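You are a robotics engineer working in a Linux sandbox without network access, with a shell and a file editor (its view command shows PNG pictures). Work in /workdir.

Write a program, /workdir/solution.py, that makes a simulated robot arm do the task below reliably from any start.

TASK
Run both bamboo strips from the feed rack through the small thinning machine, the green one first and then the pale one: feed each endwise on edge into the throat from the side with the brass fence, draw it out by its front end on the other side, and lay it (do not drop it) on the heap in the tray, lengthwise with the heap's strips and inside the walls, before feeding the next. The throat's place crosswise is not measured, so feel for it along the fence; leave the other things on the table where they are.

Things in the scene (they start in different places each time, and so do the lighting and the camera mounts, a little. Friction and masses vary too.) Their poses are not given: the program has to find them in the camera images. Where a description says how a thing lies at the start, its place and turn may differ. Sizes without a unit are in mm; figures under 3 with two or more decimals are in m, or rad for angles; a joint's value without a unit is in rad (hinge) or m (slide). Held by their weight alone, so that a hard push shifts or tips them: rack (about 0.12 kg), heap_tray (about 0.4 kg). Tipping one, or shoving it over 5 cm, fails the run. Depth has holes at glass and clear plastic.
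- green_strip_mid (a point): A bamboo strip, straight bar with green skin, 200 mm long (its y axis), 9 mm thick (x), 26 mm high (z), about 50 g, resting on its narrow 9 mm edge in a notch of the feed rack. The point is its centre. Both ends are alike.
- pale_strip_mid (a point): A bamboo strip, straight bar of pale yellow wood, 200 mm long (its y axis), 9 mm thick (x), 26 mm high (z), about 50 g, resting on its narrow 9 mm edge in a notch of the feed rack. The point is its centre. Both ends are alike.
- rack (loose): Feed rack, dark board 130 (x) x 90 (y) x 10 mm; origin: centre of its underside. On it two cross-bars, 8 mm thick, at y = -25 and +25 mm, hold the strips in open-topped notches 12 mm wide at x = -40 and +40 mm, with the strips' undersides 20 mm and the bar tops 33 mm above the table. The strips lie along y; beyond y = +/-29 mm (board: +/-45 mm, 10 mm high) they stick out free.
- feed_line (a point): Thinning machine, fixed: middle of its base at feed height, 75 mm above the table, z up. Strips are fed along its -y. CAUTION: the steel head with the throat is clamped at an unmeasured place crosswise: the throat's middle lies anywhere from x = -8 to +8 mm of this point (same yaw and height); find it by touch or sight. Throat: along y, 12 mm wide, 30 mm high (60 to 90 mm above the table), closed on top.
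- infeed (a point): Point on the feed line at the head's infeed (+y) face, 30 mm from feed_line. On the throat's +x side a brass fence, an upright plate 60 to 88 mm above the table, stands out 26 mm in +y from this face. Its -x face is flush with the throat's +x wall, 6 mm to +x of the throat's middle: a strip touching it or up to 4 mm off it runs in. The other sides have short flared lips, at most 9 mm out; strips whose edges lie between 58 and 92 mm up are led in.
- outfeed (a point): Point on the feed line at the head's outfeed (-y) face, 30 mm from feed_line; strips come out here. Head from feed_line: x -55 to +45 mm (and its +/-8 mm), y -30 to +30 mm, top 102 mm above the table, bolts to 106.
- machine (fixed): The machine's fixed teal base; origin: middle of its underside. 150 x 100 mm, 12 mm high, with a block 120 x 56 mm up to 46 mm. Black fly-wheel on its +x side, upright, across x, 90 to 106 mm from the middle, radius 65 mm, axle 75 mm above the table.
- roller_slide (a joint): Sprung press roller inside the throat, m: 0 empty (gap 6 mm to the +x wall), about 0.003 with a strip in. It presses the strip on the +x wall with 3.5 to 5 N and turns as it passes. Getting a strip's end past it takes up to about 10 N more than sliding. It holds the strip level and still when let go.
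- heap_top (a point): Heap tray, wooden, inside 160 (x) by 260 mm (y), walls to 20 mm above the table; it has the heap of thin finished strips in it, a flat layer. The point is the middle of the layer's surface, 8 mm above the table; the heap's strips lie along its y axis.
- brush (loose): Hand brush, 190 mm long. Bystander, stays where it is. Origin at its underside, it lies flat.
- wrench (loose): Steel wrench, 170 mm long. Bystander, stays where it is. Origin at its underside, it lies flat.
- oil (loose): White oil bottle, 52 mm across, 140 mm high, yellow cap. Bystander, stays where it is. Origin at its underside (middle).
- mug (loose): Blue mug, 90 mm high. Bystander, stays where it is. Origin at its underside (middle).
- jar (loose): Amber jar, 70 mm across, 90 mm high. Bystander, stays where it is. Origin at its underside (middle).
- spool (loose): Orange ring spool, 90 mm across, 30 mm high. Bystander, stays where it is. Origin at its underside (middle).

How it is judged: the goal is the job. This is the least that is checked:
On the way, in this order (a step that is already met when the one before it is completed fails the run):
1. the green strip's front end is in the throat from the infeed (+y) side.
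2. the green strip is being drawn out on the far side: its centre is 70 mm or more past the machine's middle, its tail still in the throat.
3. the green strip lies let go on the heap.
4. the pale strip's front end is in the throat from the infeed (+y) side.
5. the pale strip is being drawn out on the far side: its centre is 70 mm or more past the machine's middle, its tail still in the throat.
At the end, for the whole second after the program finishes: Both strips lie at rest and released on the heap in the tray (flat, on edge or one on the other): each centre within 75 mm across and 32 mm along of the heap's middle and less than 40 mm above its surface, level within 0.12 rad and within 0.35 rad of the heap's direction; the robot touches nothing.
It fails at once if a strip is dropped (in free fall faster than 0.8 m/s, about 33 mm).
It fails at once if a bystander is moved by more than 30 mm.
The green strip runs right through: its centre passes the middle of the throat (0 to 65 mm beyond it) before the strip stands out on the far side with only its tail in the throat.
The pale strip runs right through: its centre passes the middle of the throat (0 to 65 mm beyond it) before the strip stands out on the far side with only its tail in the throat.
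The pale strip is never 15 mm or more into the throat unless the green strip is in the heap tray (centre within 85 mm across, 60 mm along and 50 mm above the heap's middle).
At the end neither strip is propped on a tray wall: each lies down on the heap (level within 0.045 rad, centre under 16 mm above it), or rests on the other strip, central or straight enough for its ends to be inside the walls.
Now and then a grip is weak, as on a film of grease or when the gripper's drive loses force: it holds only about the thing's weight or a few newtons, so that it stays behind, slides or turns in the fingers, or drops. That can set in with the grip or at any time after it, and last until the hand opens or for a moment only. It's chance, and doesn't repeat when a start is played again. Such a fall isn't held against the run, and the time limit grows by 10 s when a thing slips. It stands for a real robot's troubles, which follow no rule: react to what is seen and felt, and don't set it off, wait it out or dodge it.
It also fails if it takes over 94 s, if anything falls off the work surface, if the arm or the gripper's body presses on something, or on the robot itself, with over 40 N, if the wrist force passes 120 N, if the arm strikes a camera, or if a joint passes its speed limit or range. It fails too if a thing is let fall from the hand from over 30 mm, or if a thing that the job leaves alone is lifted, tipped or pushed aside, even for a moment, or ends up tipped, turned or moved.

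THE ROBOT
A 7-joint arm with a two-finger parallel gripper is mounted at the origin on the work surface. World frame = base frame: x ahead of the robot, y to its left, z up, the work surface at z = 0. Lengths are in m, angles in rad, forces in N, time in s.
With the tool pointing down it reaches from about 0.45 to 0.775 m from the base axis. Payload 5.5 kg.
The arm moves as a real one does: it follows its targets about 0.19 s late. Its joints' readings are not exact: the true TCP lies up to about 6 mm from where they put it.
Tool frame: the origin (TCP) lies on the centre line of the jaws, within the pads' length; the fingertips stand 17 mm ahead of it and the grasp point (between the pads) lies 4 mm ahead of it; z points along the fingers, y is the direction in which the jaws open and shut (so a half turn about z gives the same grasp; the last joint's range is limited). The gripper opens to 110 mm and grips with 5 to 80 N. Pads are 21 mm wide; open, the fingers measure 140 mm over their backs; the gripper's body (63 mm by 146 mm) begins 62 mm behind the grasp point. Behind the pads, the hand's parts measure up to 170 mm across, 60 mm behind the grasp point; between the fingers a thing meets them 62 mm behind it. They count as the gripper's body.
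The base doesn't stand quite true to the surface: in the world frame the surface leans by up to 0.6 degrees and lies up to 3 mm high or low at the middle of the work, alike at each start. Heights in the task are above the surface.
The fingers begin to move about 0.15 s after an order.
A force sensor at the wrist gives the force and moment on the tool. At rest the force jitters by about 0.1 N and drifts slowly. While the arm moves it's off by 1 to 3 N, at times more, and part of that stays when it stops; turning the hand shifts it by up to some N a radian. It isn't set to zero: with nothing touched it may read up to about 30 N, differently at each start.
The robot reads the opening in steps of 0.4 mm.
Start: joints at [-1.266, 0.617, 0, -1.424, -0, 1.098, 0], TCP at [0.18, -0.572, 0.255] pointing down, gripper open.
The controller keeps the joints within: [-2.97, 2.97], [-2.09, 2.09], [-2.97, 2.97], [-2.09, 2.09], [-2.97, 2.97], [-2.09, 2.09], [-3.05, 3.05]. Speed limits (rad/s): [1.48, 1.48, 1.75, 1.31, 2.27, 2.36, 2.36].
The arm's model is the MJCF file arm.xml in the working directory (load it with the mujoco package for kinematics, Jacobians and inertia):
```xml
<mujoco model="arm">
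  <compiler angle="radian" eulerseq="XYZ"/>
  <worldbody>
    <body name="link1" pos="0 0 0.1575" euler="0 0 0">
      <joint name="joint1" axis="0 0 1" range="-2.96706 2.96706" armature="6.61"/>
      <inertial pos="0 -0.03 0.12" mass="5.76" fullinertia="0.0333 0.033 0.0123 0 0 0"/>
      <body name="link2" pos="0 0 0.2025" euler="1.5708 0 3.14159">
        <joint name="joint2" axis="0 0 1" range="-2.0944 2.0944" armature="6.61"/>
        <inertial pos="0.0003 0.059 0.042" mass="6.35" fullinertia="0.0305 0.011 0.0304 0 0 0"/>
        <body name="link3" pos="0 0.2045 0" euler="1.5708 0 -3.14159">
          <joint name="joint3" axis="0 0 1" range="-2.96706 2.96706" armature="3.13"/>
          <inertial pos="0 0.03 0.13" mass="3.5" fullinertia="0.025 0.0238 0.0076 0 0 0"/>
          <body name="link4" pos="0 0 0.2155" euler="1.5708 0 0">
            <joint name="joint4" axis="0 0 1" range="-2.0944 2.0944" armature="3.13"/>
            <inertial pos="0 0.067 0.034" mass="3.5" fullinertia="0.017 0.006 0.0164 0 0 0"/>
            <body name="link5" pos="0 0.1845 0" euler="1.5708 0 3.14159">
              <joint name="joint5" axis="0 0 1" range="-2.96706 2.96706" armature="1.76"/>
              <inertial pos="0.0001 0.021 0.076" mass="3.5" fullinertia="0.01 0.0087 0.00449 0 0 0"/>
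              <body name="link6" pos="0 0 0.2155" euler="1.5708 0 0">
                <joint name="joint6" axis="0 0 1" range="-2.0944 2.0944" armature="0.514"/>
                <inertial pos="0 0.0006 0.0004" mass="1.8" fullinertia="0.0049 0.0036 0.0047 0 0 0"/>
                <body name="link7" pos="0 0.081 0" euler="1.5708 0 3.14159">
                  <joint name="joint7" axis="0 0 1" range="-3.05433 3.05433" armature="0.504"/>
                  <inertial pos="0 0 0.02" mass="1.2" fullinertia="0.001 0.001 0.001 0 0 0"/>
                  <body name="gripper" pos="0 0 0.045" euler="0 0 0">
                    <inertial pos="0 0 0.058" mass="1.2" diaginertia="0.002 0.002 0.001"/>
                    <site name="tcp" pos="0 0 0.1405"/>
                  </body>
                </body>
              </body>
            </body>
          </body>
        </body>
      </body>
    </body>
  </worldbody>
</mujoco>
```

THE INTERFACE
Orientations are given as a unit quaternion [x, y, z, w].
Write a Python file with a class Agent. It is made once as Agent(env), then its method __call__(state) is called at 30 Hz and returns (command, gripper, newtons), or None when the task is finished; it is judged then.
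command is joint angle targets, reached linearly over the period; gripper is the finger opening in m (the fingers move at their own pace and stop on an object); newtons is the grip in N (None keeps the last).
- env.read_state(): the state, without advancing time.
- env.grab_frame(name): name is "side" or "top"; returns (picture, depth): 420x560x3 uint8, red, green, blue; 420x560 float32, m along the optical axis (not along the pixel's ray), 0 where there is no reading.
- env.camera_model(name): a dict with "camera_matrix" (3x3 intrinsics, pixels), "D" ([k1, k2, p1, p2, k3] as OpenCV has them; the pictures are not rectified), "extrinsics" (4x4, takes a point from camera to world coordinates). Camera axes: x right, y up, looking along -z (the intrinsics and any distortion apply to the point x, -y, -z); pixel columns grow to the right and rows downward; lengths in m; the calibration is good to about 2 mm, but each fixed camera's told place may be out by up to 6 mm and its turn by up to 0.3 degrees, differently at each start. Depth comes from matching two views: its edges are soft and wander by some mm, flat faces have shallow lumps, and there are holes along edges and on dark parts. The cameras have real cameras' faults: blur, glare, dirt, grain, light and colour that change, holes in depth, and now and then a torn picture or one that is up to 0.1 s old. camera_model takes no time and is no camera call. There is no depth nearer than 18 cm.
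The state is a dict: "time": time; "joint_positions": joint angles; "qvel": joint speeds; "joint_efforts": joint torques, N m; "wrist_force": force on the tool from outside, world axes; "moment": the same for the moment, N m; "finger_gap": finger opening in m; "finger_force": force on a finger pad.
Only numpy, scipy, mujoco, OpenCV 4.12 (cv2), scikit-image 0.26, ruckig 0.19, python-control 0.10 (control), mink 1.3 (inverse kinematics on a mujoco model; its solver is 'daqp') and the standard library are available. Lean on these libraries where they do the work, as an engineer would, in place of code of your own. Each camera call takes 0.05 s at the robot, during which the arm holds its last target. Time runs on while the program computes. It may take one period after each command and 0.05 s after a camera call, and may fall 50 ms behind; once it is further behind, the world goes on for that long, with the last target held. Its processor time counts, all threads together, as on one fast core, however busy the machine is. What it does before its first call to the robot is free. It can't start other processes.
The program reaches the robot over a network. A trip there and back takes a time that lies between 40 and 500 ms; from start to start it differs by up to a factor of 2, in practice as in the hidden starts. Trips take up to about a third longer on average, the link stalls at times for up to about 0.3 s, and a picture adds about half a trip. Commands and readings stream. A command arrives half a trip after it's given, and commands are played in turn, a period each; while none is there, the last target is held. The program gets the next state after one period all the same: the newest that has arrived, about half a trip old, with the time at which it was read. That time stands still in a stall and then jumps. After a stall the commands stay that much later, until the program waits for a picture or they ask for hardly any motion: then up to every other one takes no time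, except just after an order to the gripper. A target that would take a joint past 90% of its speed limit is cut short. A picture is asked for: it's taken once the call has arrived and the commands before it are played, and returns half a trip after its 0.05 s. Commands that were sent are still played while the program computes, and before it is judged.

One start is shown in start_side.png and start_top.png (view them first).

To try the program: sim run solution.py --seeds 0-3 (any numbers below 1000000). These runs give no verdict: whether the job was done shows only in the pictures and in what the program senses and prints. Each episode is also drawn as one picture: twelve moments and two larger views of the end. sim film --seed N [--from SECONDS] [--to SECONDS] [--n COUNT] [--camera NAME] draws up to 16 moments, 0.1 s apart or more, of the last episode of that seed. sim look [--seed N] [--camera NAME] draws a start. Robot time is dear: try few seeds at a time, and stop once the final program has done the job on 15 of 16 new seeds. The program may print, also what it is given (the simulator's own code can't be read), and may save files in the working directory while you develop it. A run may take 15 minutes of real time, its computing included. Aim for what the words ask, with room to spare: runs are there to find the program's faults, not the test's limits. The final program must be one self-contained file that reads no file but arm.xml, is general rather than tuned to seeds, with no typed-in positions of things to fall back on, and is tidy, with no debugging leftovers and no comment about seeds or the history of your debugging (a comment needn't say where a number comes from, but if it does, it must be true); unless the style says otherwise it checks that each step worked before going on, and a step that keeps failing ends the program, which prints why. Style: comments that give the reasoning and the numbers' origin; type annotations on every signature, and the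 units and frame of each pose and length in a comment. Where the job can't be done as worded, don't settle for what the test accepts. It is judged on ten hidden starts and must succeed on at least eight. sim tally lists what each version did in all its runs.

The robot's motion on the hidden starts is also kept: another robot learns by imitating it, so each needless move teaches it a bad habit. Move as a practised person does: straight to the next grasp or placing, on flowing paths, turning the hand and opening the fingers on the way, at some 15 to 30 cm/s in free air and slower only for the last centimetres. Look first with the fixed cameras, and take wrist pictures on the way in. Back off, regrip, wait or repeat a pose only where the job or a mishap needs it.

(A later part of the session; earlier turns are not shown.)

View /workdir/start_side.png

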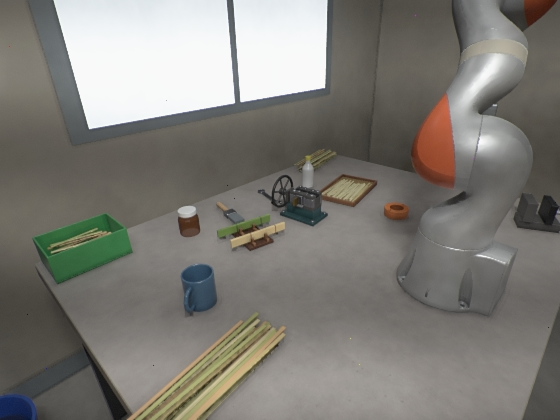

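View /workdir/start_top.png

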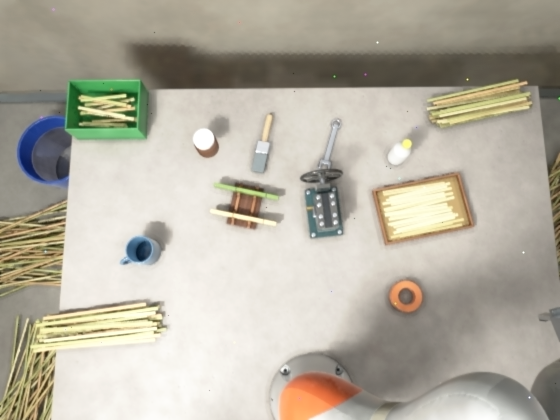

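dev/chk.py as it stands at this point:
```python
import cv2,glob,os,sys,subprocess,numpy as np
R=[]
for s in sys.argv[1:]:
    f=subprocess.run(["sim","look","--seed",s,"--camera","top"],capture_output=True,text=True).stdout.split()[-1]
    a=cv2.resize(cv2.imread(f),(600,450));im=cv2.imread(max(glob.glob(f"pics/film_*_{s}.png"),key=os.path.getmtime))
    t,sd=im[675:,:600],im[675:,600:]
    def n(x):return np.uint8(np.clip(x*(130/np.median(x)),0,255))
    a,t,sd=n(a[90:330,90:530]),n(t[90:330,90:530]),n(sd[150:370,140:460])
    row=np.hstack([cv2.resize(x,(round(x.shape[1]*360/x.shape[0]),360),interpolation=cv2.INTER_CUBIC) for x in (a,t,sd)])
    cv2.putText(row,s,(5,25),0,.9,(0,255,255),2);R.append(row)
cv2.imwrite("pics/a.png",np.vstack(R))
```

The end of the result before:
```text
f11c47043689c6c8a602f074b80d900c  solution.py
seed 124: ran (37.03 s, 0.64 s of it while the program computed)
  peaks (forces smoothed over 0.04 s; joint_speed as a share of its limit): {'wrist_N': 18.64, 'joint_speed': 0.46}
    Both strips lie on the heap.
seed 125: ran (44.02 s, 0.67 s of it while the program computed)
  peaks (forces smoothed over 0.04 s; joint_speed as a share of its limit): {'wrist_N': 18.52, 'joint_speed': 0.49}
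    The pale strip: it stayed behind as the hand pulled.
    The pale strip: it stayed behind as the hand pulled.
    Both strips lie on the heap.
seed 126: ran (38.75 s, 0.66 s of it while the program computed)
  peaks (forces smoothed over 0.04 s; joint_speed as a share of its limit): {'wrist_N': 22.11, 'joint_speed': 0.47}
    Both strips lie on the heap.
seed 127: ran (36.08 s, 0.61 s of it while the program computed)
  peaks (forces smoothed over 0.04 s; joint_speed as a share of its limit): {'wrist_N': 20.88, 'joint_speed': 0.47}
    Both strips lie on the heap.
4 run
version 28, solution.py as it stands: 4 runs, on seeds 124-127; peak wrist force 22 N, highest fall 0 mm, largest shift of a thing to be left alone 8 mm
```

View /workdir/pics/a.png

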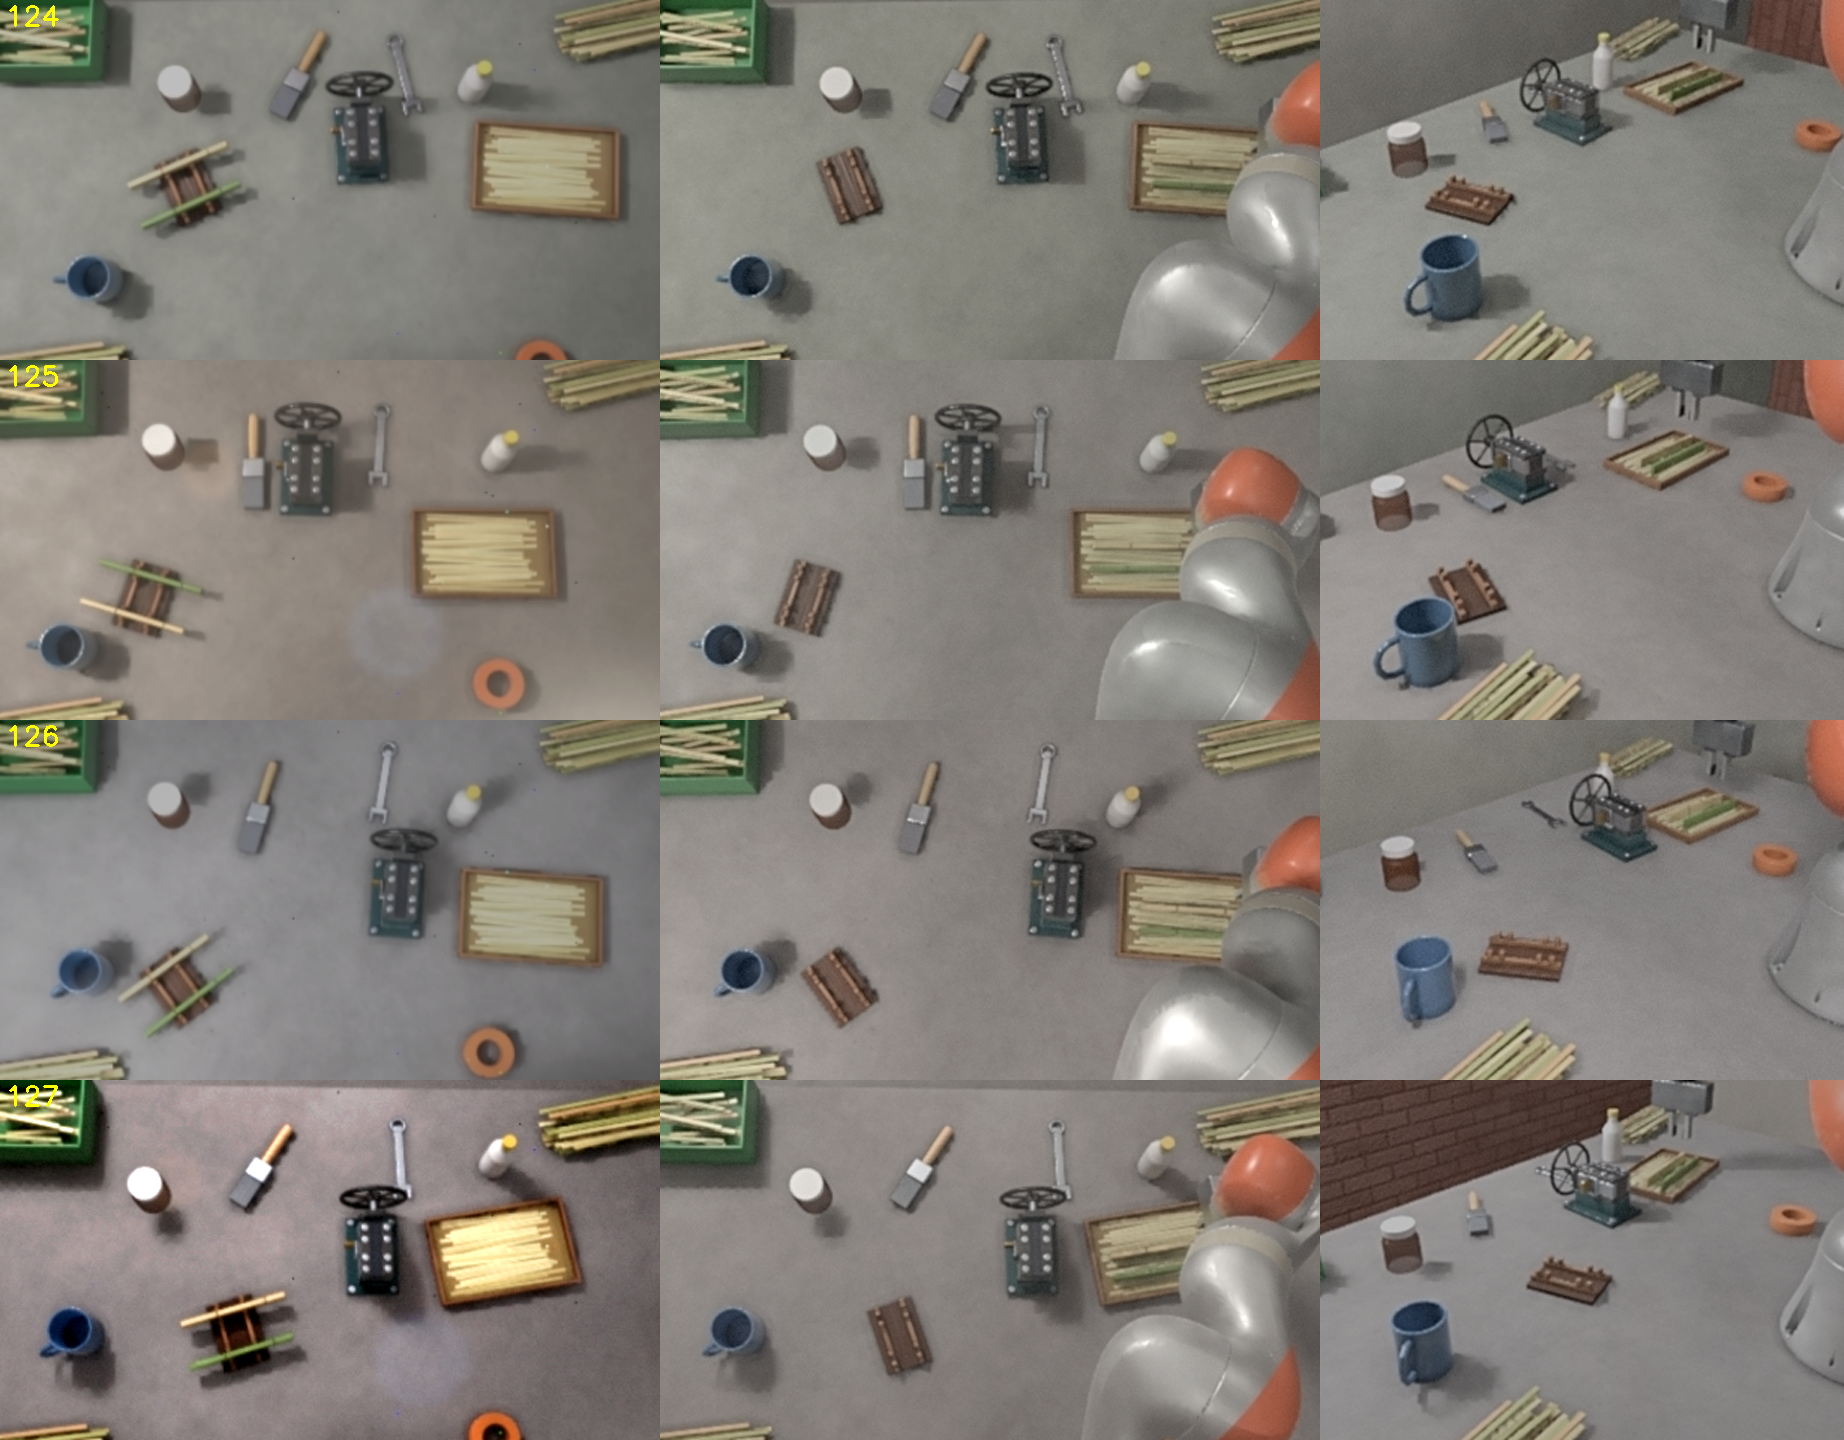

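```bash
cd /workdir && sim run solution.py --seeds 128-131 | grep -v "drawn\|printed:"; sim tally | tail -1; python dev/chk.py 128 129 130 131
```

View /workdir/pics/a.png

```text
seed 128: ran (40.67 s, 0.57 s of it while the program computed)
  peaks (forces smoothed over 0.04 s; joint_speed as a share of its limit): {'wrist_N': 21.19, 'joint_speed': 0.43}
    The pale strip: it slipped as it was lifted.
    Both strips lie on the heap.
seed 129: ran (37.58 s, 0.65 s of it while the program computed)
  peaks (forces smoothed over 0.04 s; joint_speed as a share of its limit): {'wrist_N': 18.4, 'joint_speed': 0.52}
    Both strips lie on the heap.
seed 130: ran (37.78 s, 0.64 s of it while the program computed)
  peaks (forces smoothed over 0.04 s; joint_speed as a share of its limit): {'wrist_N': 19.14, 'joint_speed': 0.56}
    The green strip: it slipped as it was lifted.
    Both strips lie on the heap.
seed 131: ran (40.23 s, 0.63 s of it while the program computed)
  peaks (forces smoothed over 0.04 s; joint_speed as a share of its limit): {'wrist_N': 19.2, 'joint_speed': 0.43}
    Both strips lie on the heap.
4 run
version 28, solution.py as it stands: 8 runs, on seeds 124-131; peak wrist force 22 N, highest fall 1 mm, largest shift of a thing to be left alone 8 mm
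```

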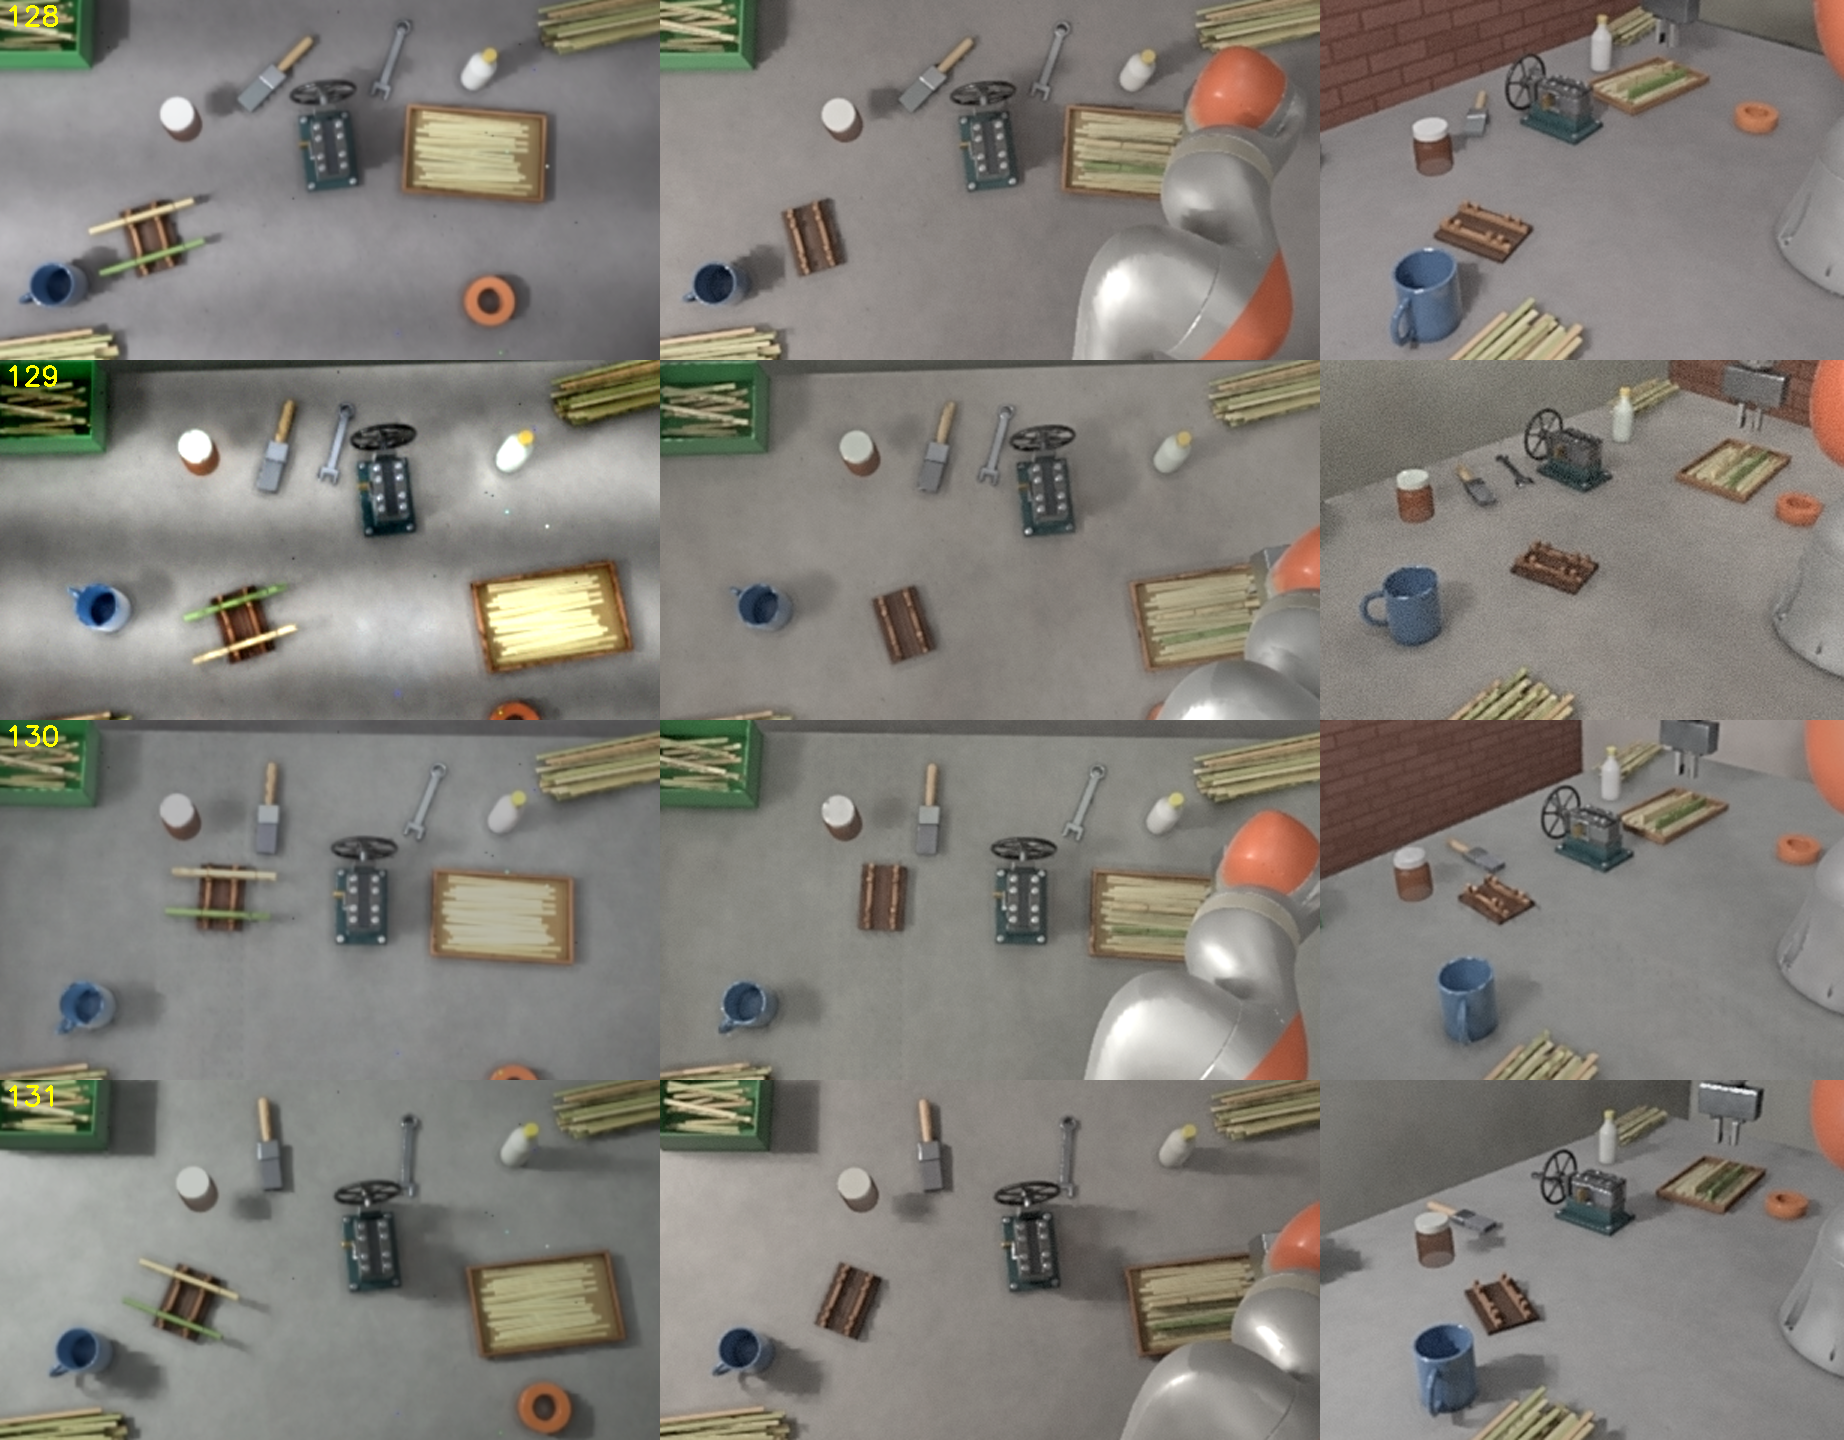

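```bash
cd /workdir && sim run solution.py --seeds 132-135 | grep -v "drawn\|printed:"; sim tally | tail -1; python dev/chk.py 132 133 134 135
```

View /workdir/pics/a.png

```text
seed 132: ran (44.34 s, 0.65 s of it while the program computed)
  peaks (forces smoothed over 0.04 s; joint_speed as a share of its limit): {'wrist_N': 19.86, 'joint_speed': 0.48}
    The green strip: it slipped as it was lifted.
    The green strip: it slipped as it was lifted.
    Both strips lie on the heap.
seed 133: ran (38.18 s, 0.59 s of it while the program computed)
  peaks (forces smoothed over 0.04 s; joint_speed as a share of its limit): {'wrist_N': 19.29, 'joint_speed': 0.54}
    The green strip: it slipped as it was lifted.
    Both strips lie on the heap.
seed 134: ran (37.18 s, 0.66 s of it while the program computed)
  peaks (forces smoothed over 0.04 s; joint_speed as a share of its limit): {'wrist_N': 20.82, 'joint_speed': 0.45}
    Both strips lie on the heap.
seed 135: ran (37.28 s, 0.62 s of it while the program computed)
  peaks (forces smoothed over 0.04 s; joint_speed as a share of its limit): {'wrist_N': 22.45, 'joint_speed': 0.54}
    Both strips lie on the heap.
4 run
version 28, solution.py as it stands: 12 runs, on seeds 124-135; peak wrist force 22 N, highest fall 1 mm, largest shift of a thing to be left alone 8 mm
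```

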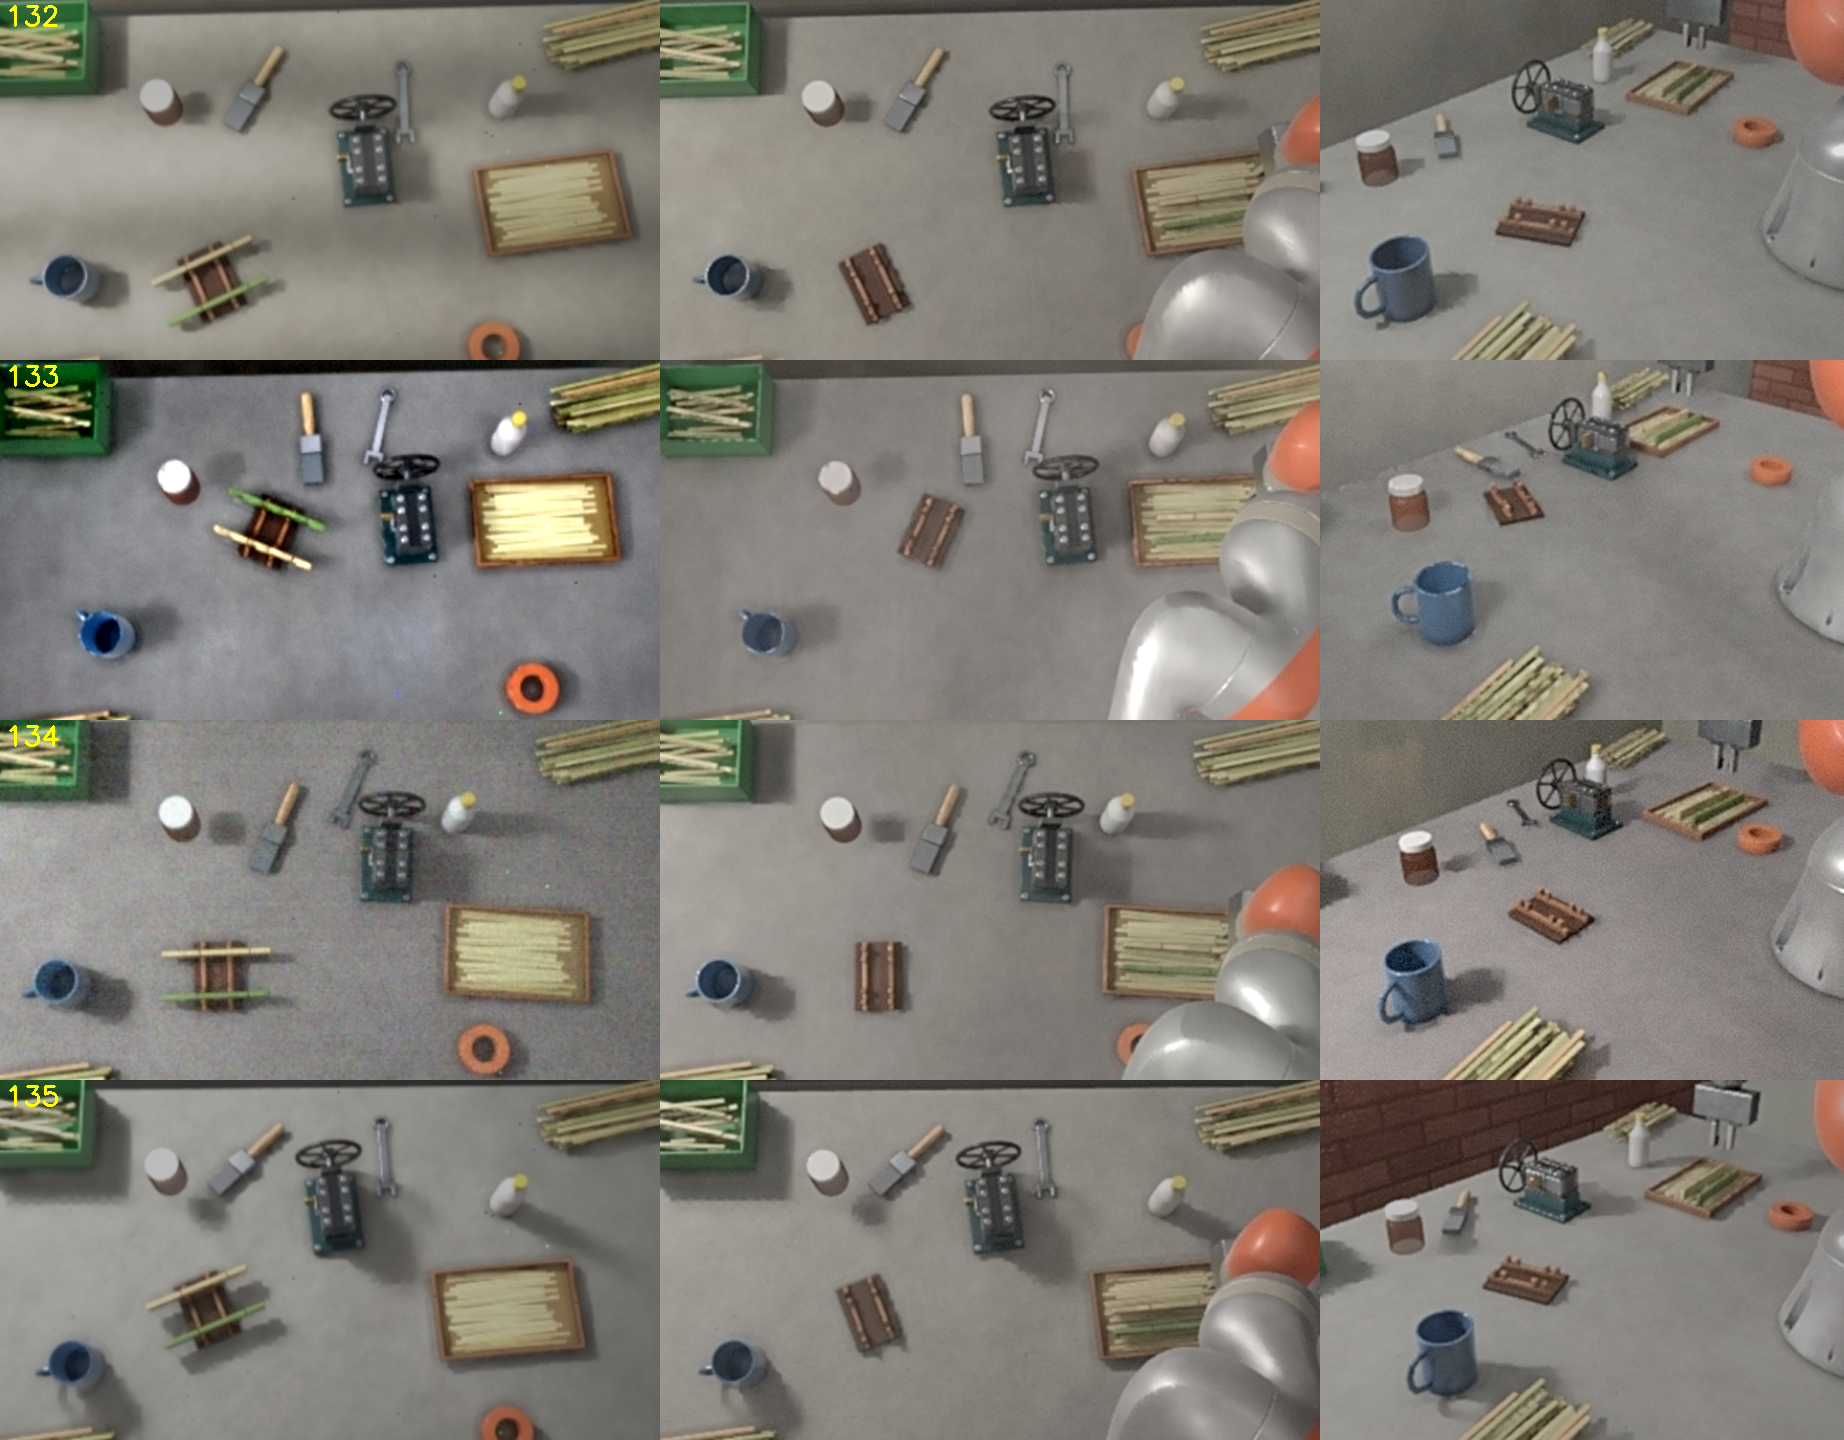

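```bash
cd /workdir && sim run solution.py --seeds 136-139 | grep -v "drawn\|printed:"; sim tally | tail -2; md5sum solution.py; python dev/chk.py 136 137 138 139
```

View /workdir/pics/a.png

```text
seed 136: ran (39.94 s, 0.71 s of it while the program computed)
  peaks (forces smoothed over 0.04 s; joint_speed as a share of its limit): {'wrist_N': 21.53, 'joint_speed': 0.45}
    Both strips lie on the heap.
seed 137: ran (37.43 s, 0.72 s of it while the program computed)
  peaks (forces smoothed over 0.04 s; joint_speed as a share of its limit): {'wrist_N': 19.93, 'joint_speed': 0.6}
    Both strips lie on the heap.
seed 138: ran (36.13 s, 0.67 s of it while the program computed)
  peaks (forces smoothed over 0.04 s; joint_speed as a share of its limit): {'wrist_N': 19.5, 'joint_speed': 0.53}
    Both strips lie on the heap.
seed 139: ran (43.14 s, 0.72 s of it while the program computed)
  peaks (forces smoothed over 0.04 s; joint_speed as a share of its limit): {'wrist_N': 20.51, 'joint_speed': 0.43}
    Both strips lie on the heap.
4 run
version 27, solution.py: 16 runs, on seeds 108-123; peak wrist force 22 N, highest fall 1 mm, largest shift of a thing to be left alone 16 mm
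version 28, solution.py as it stands: 16 runs, on seeds 124-139; peak wrist force 22 N, highest fall 1 mm, largest shift of a thing to be left alone 10 mm
f11c47043689c6c8a602f074b80d900c  solution.py
```

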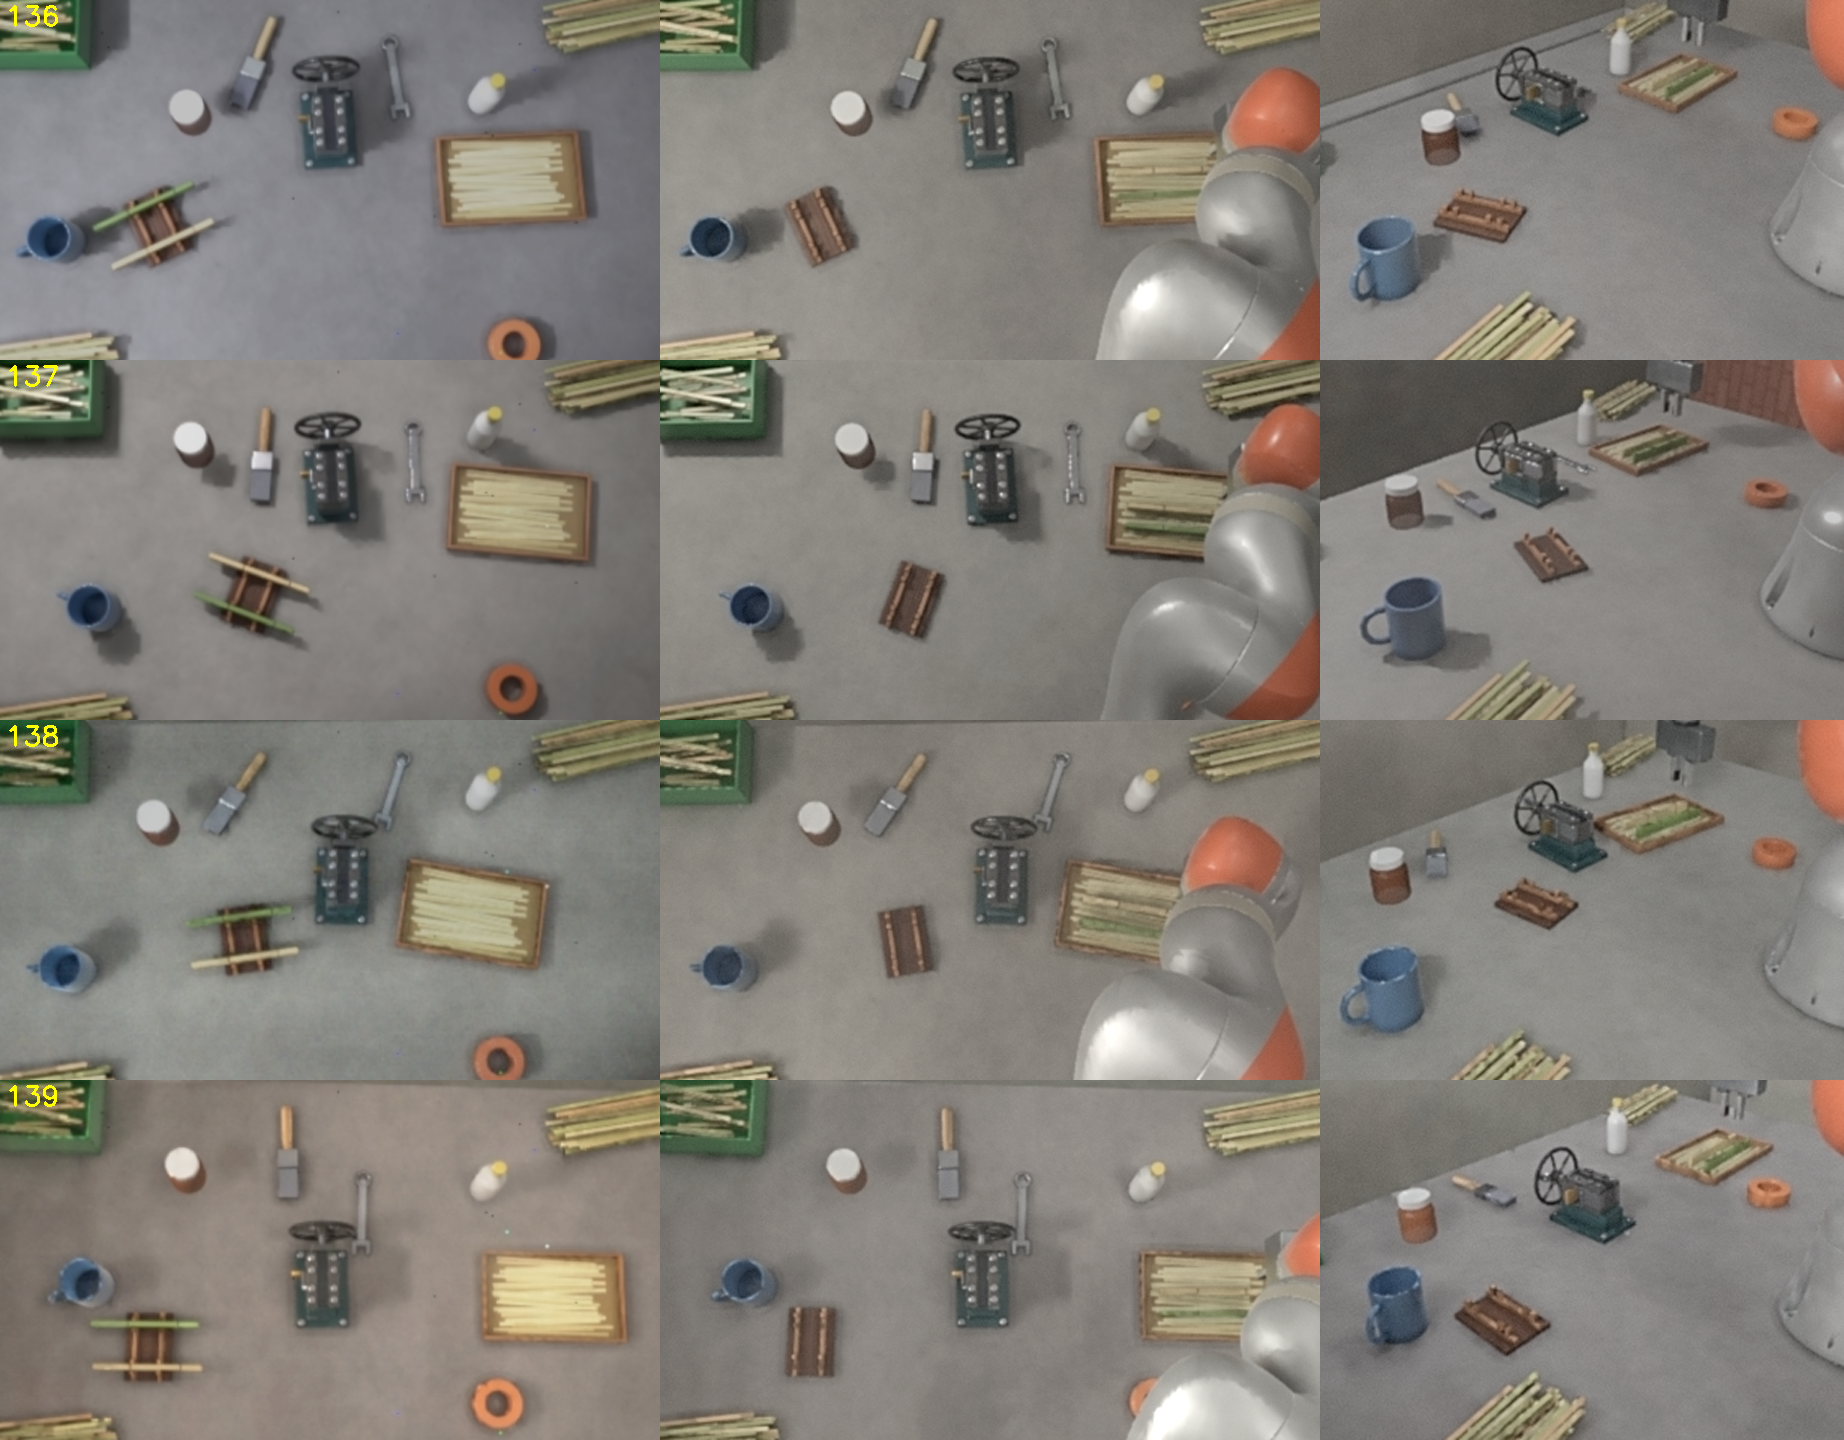

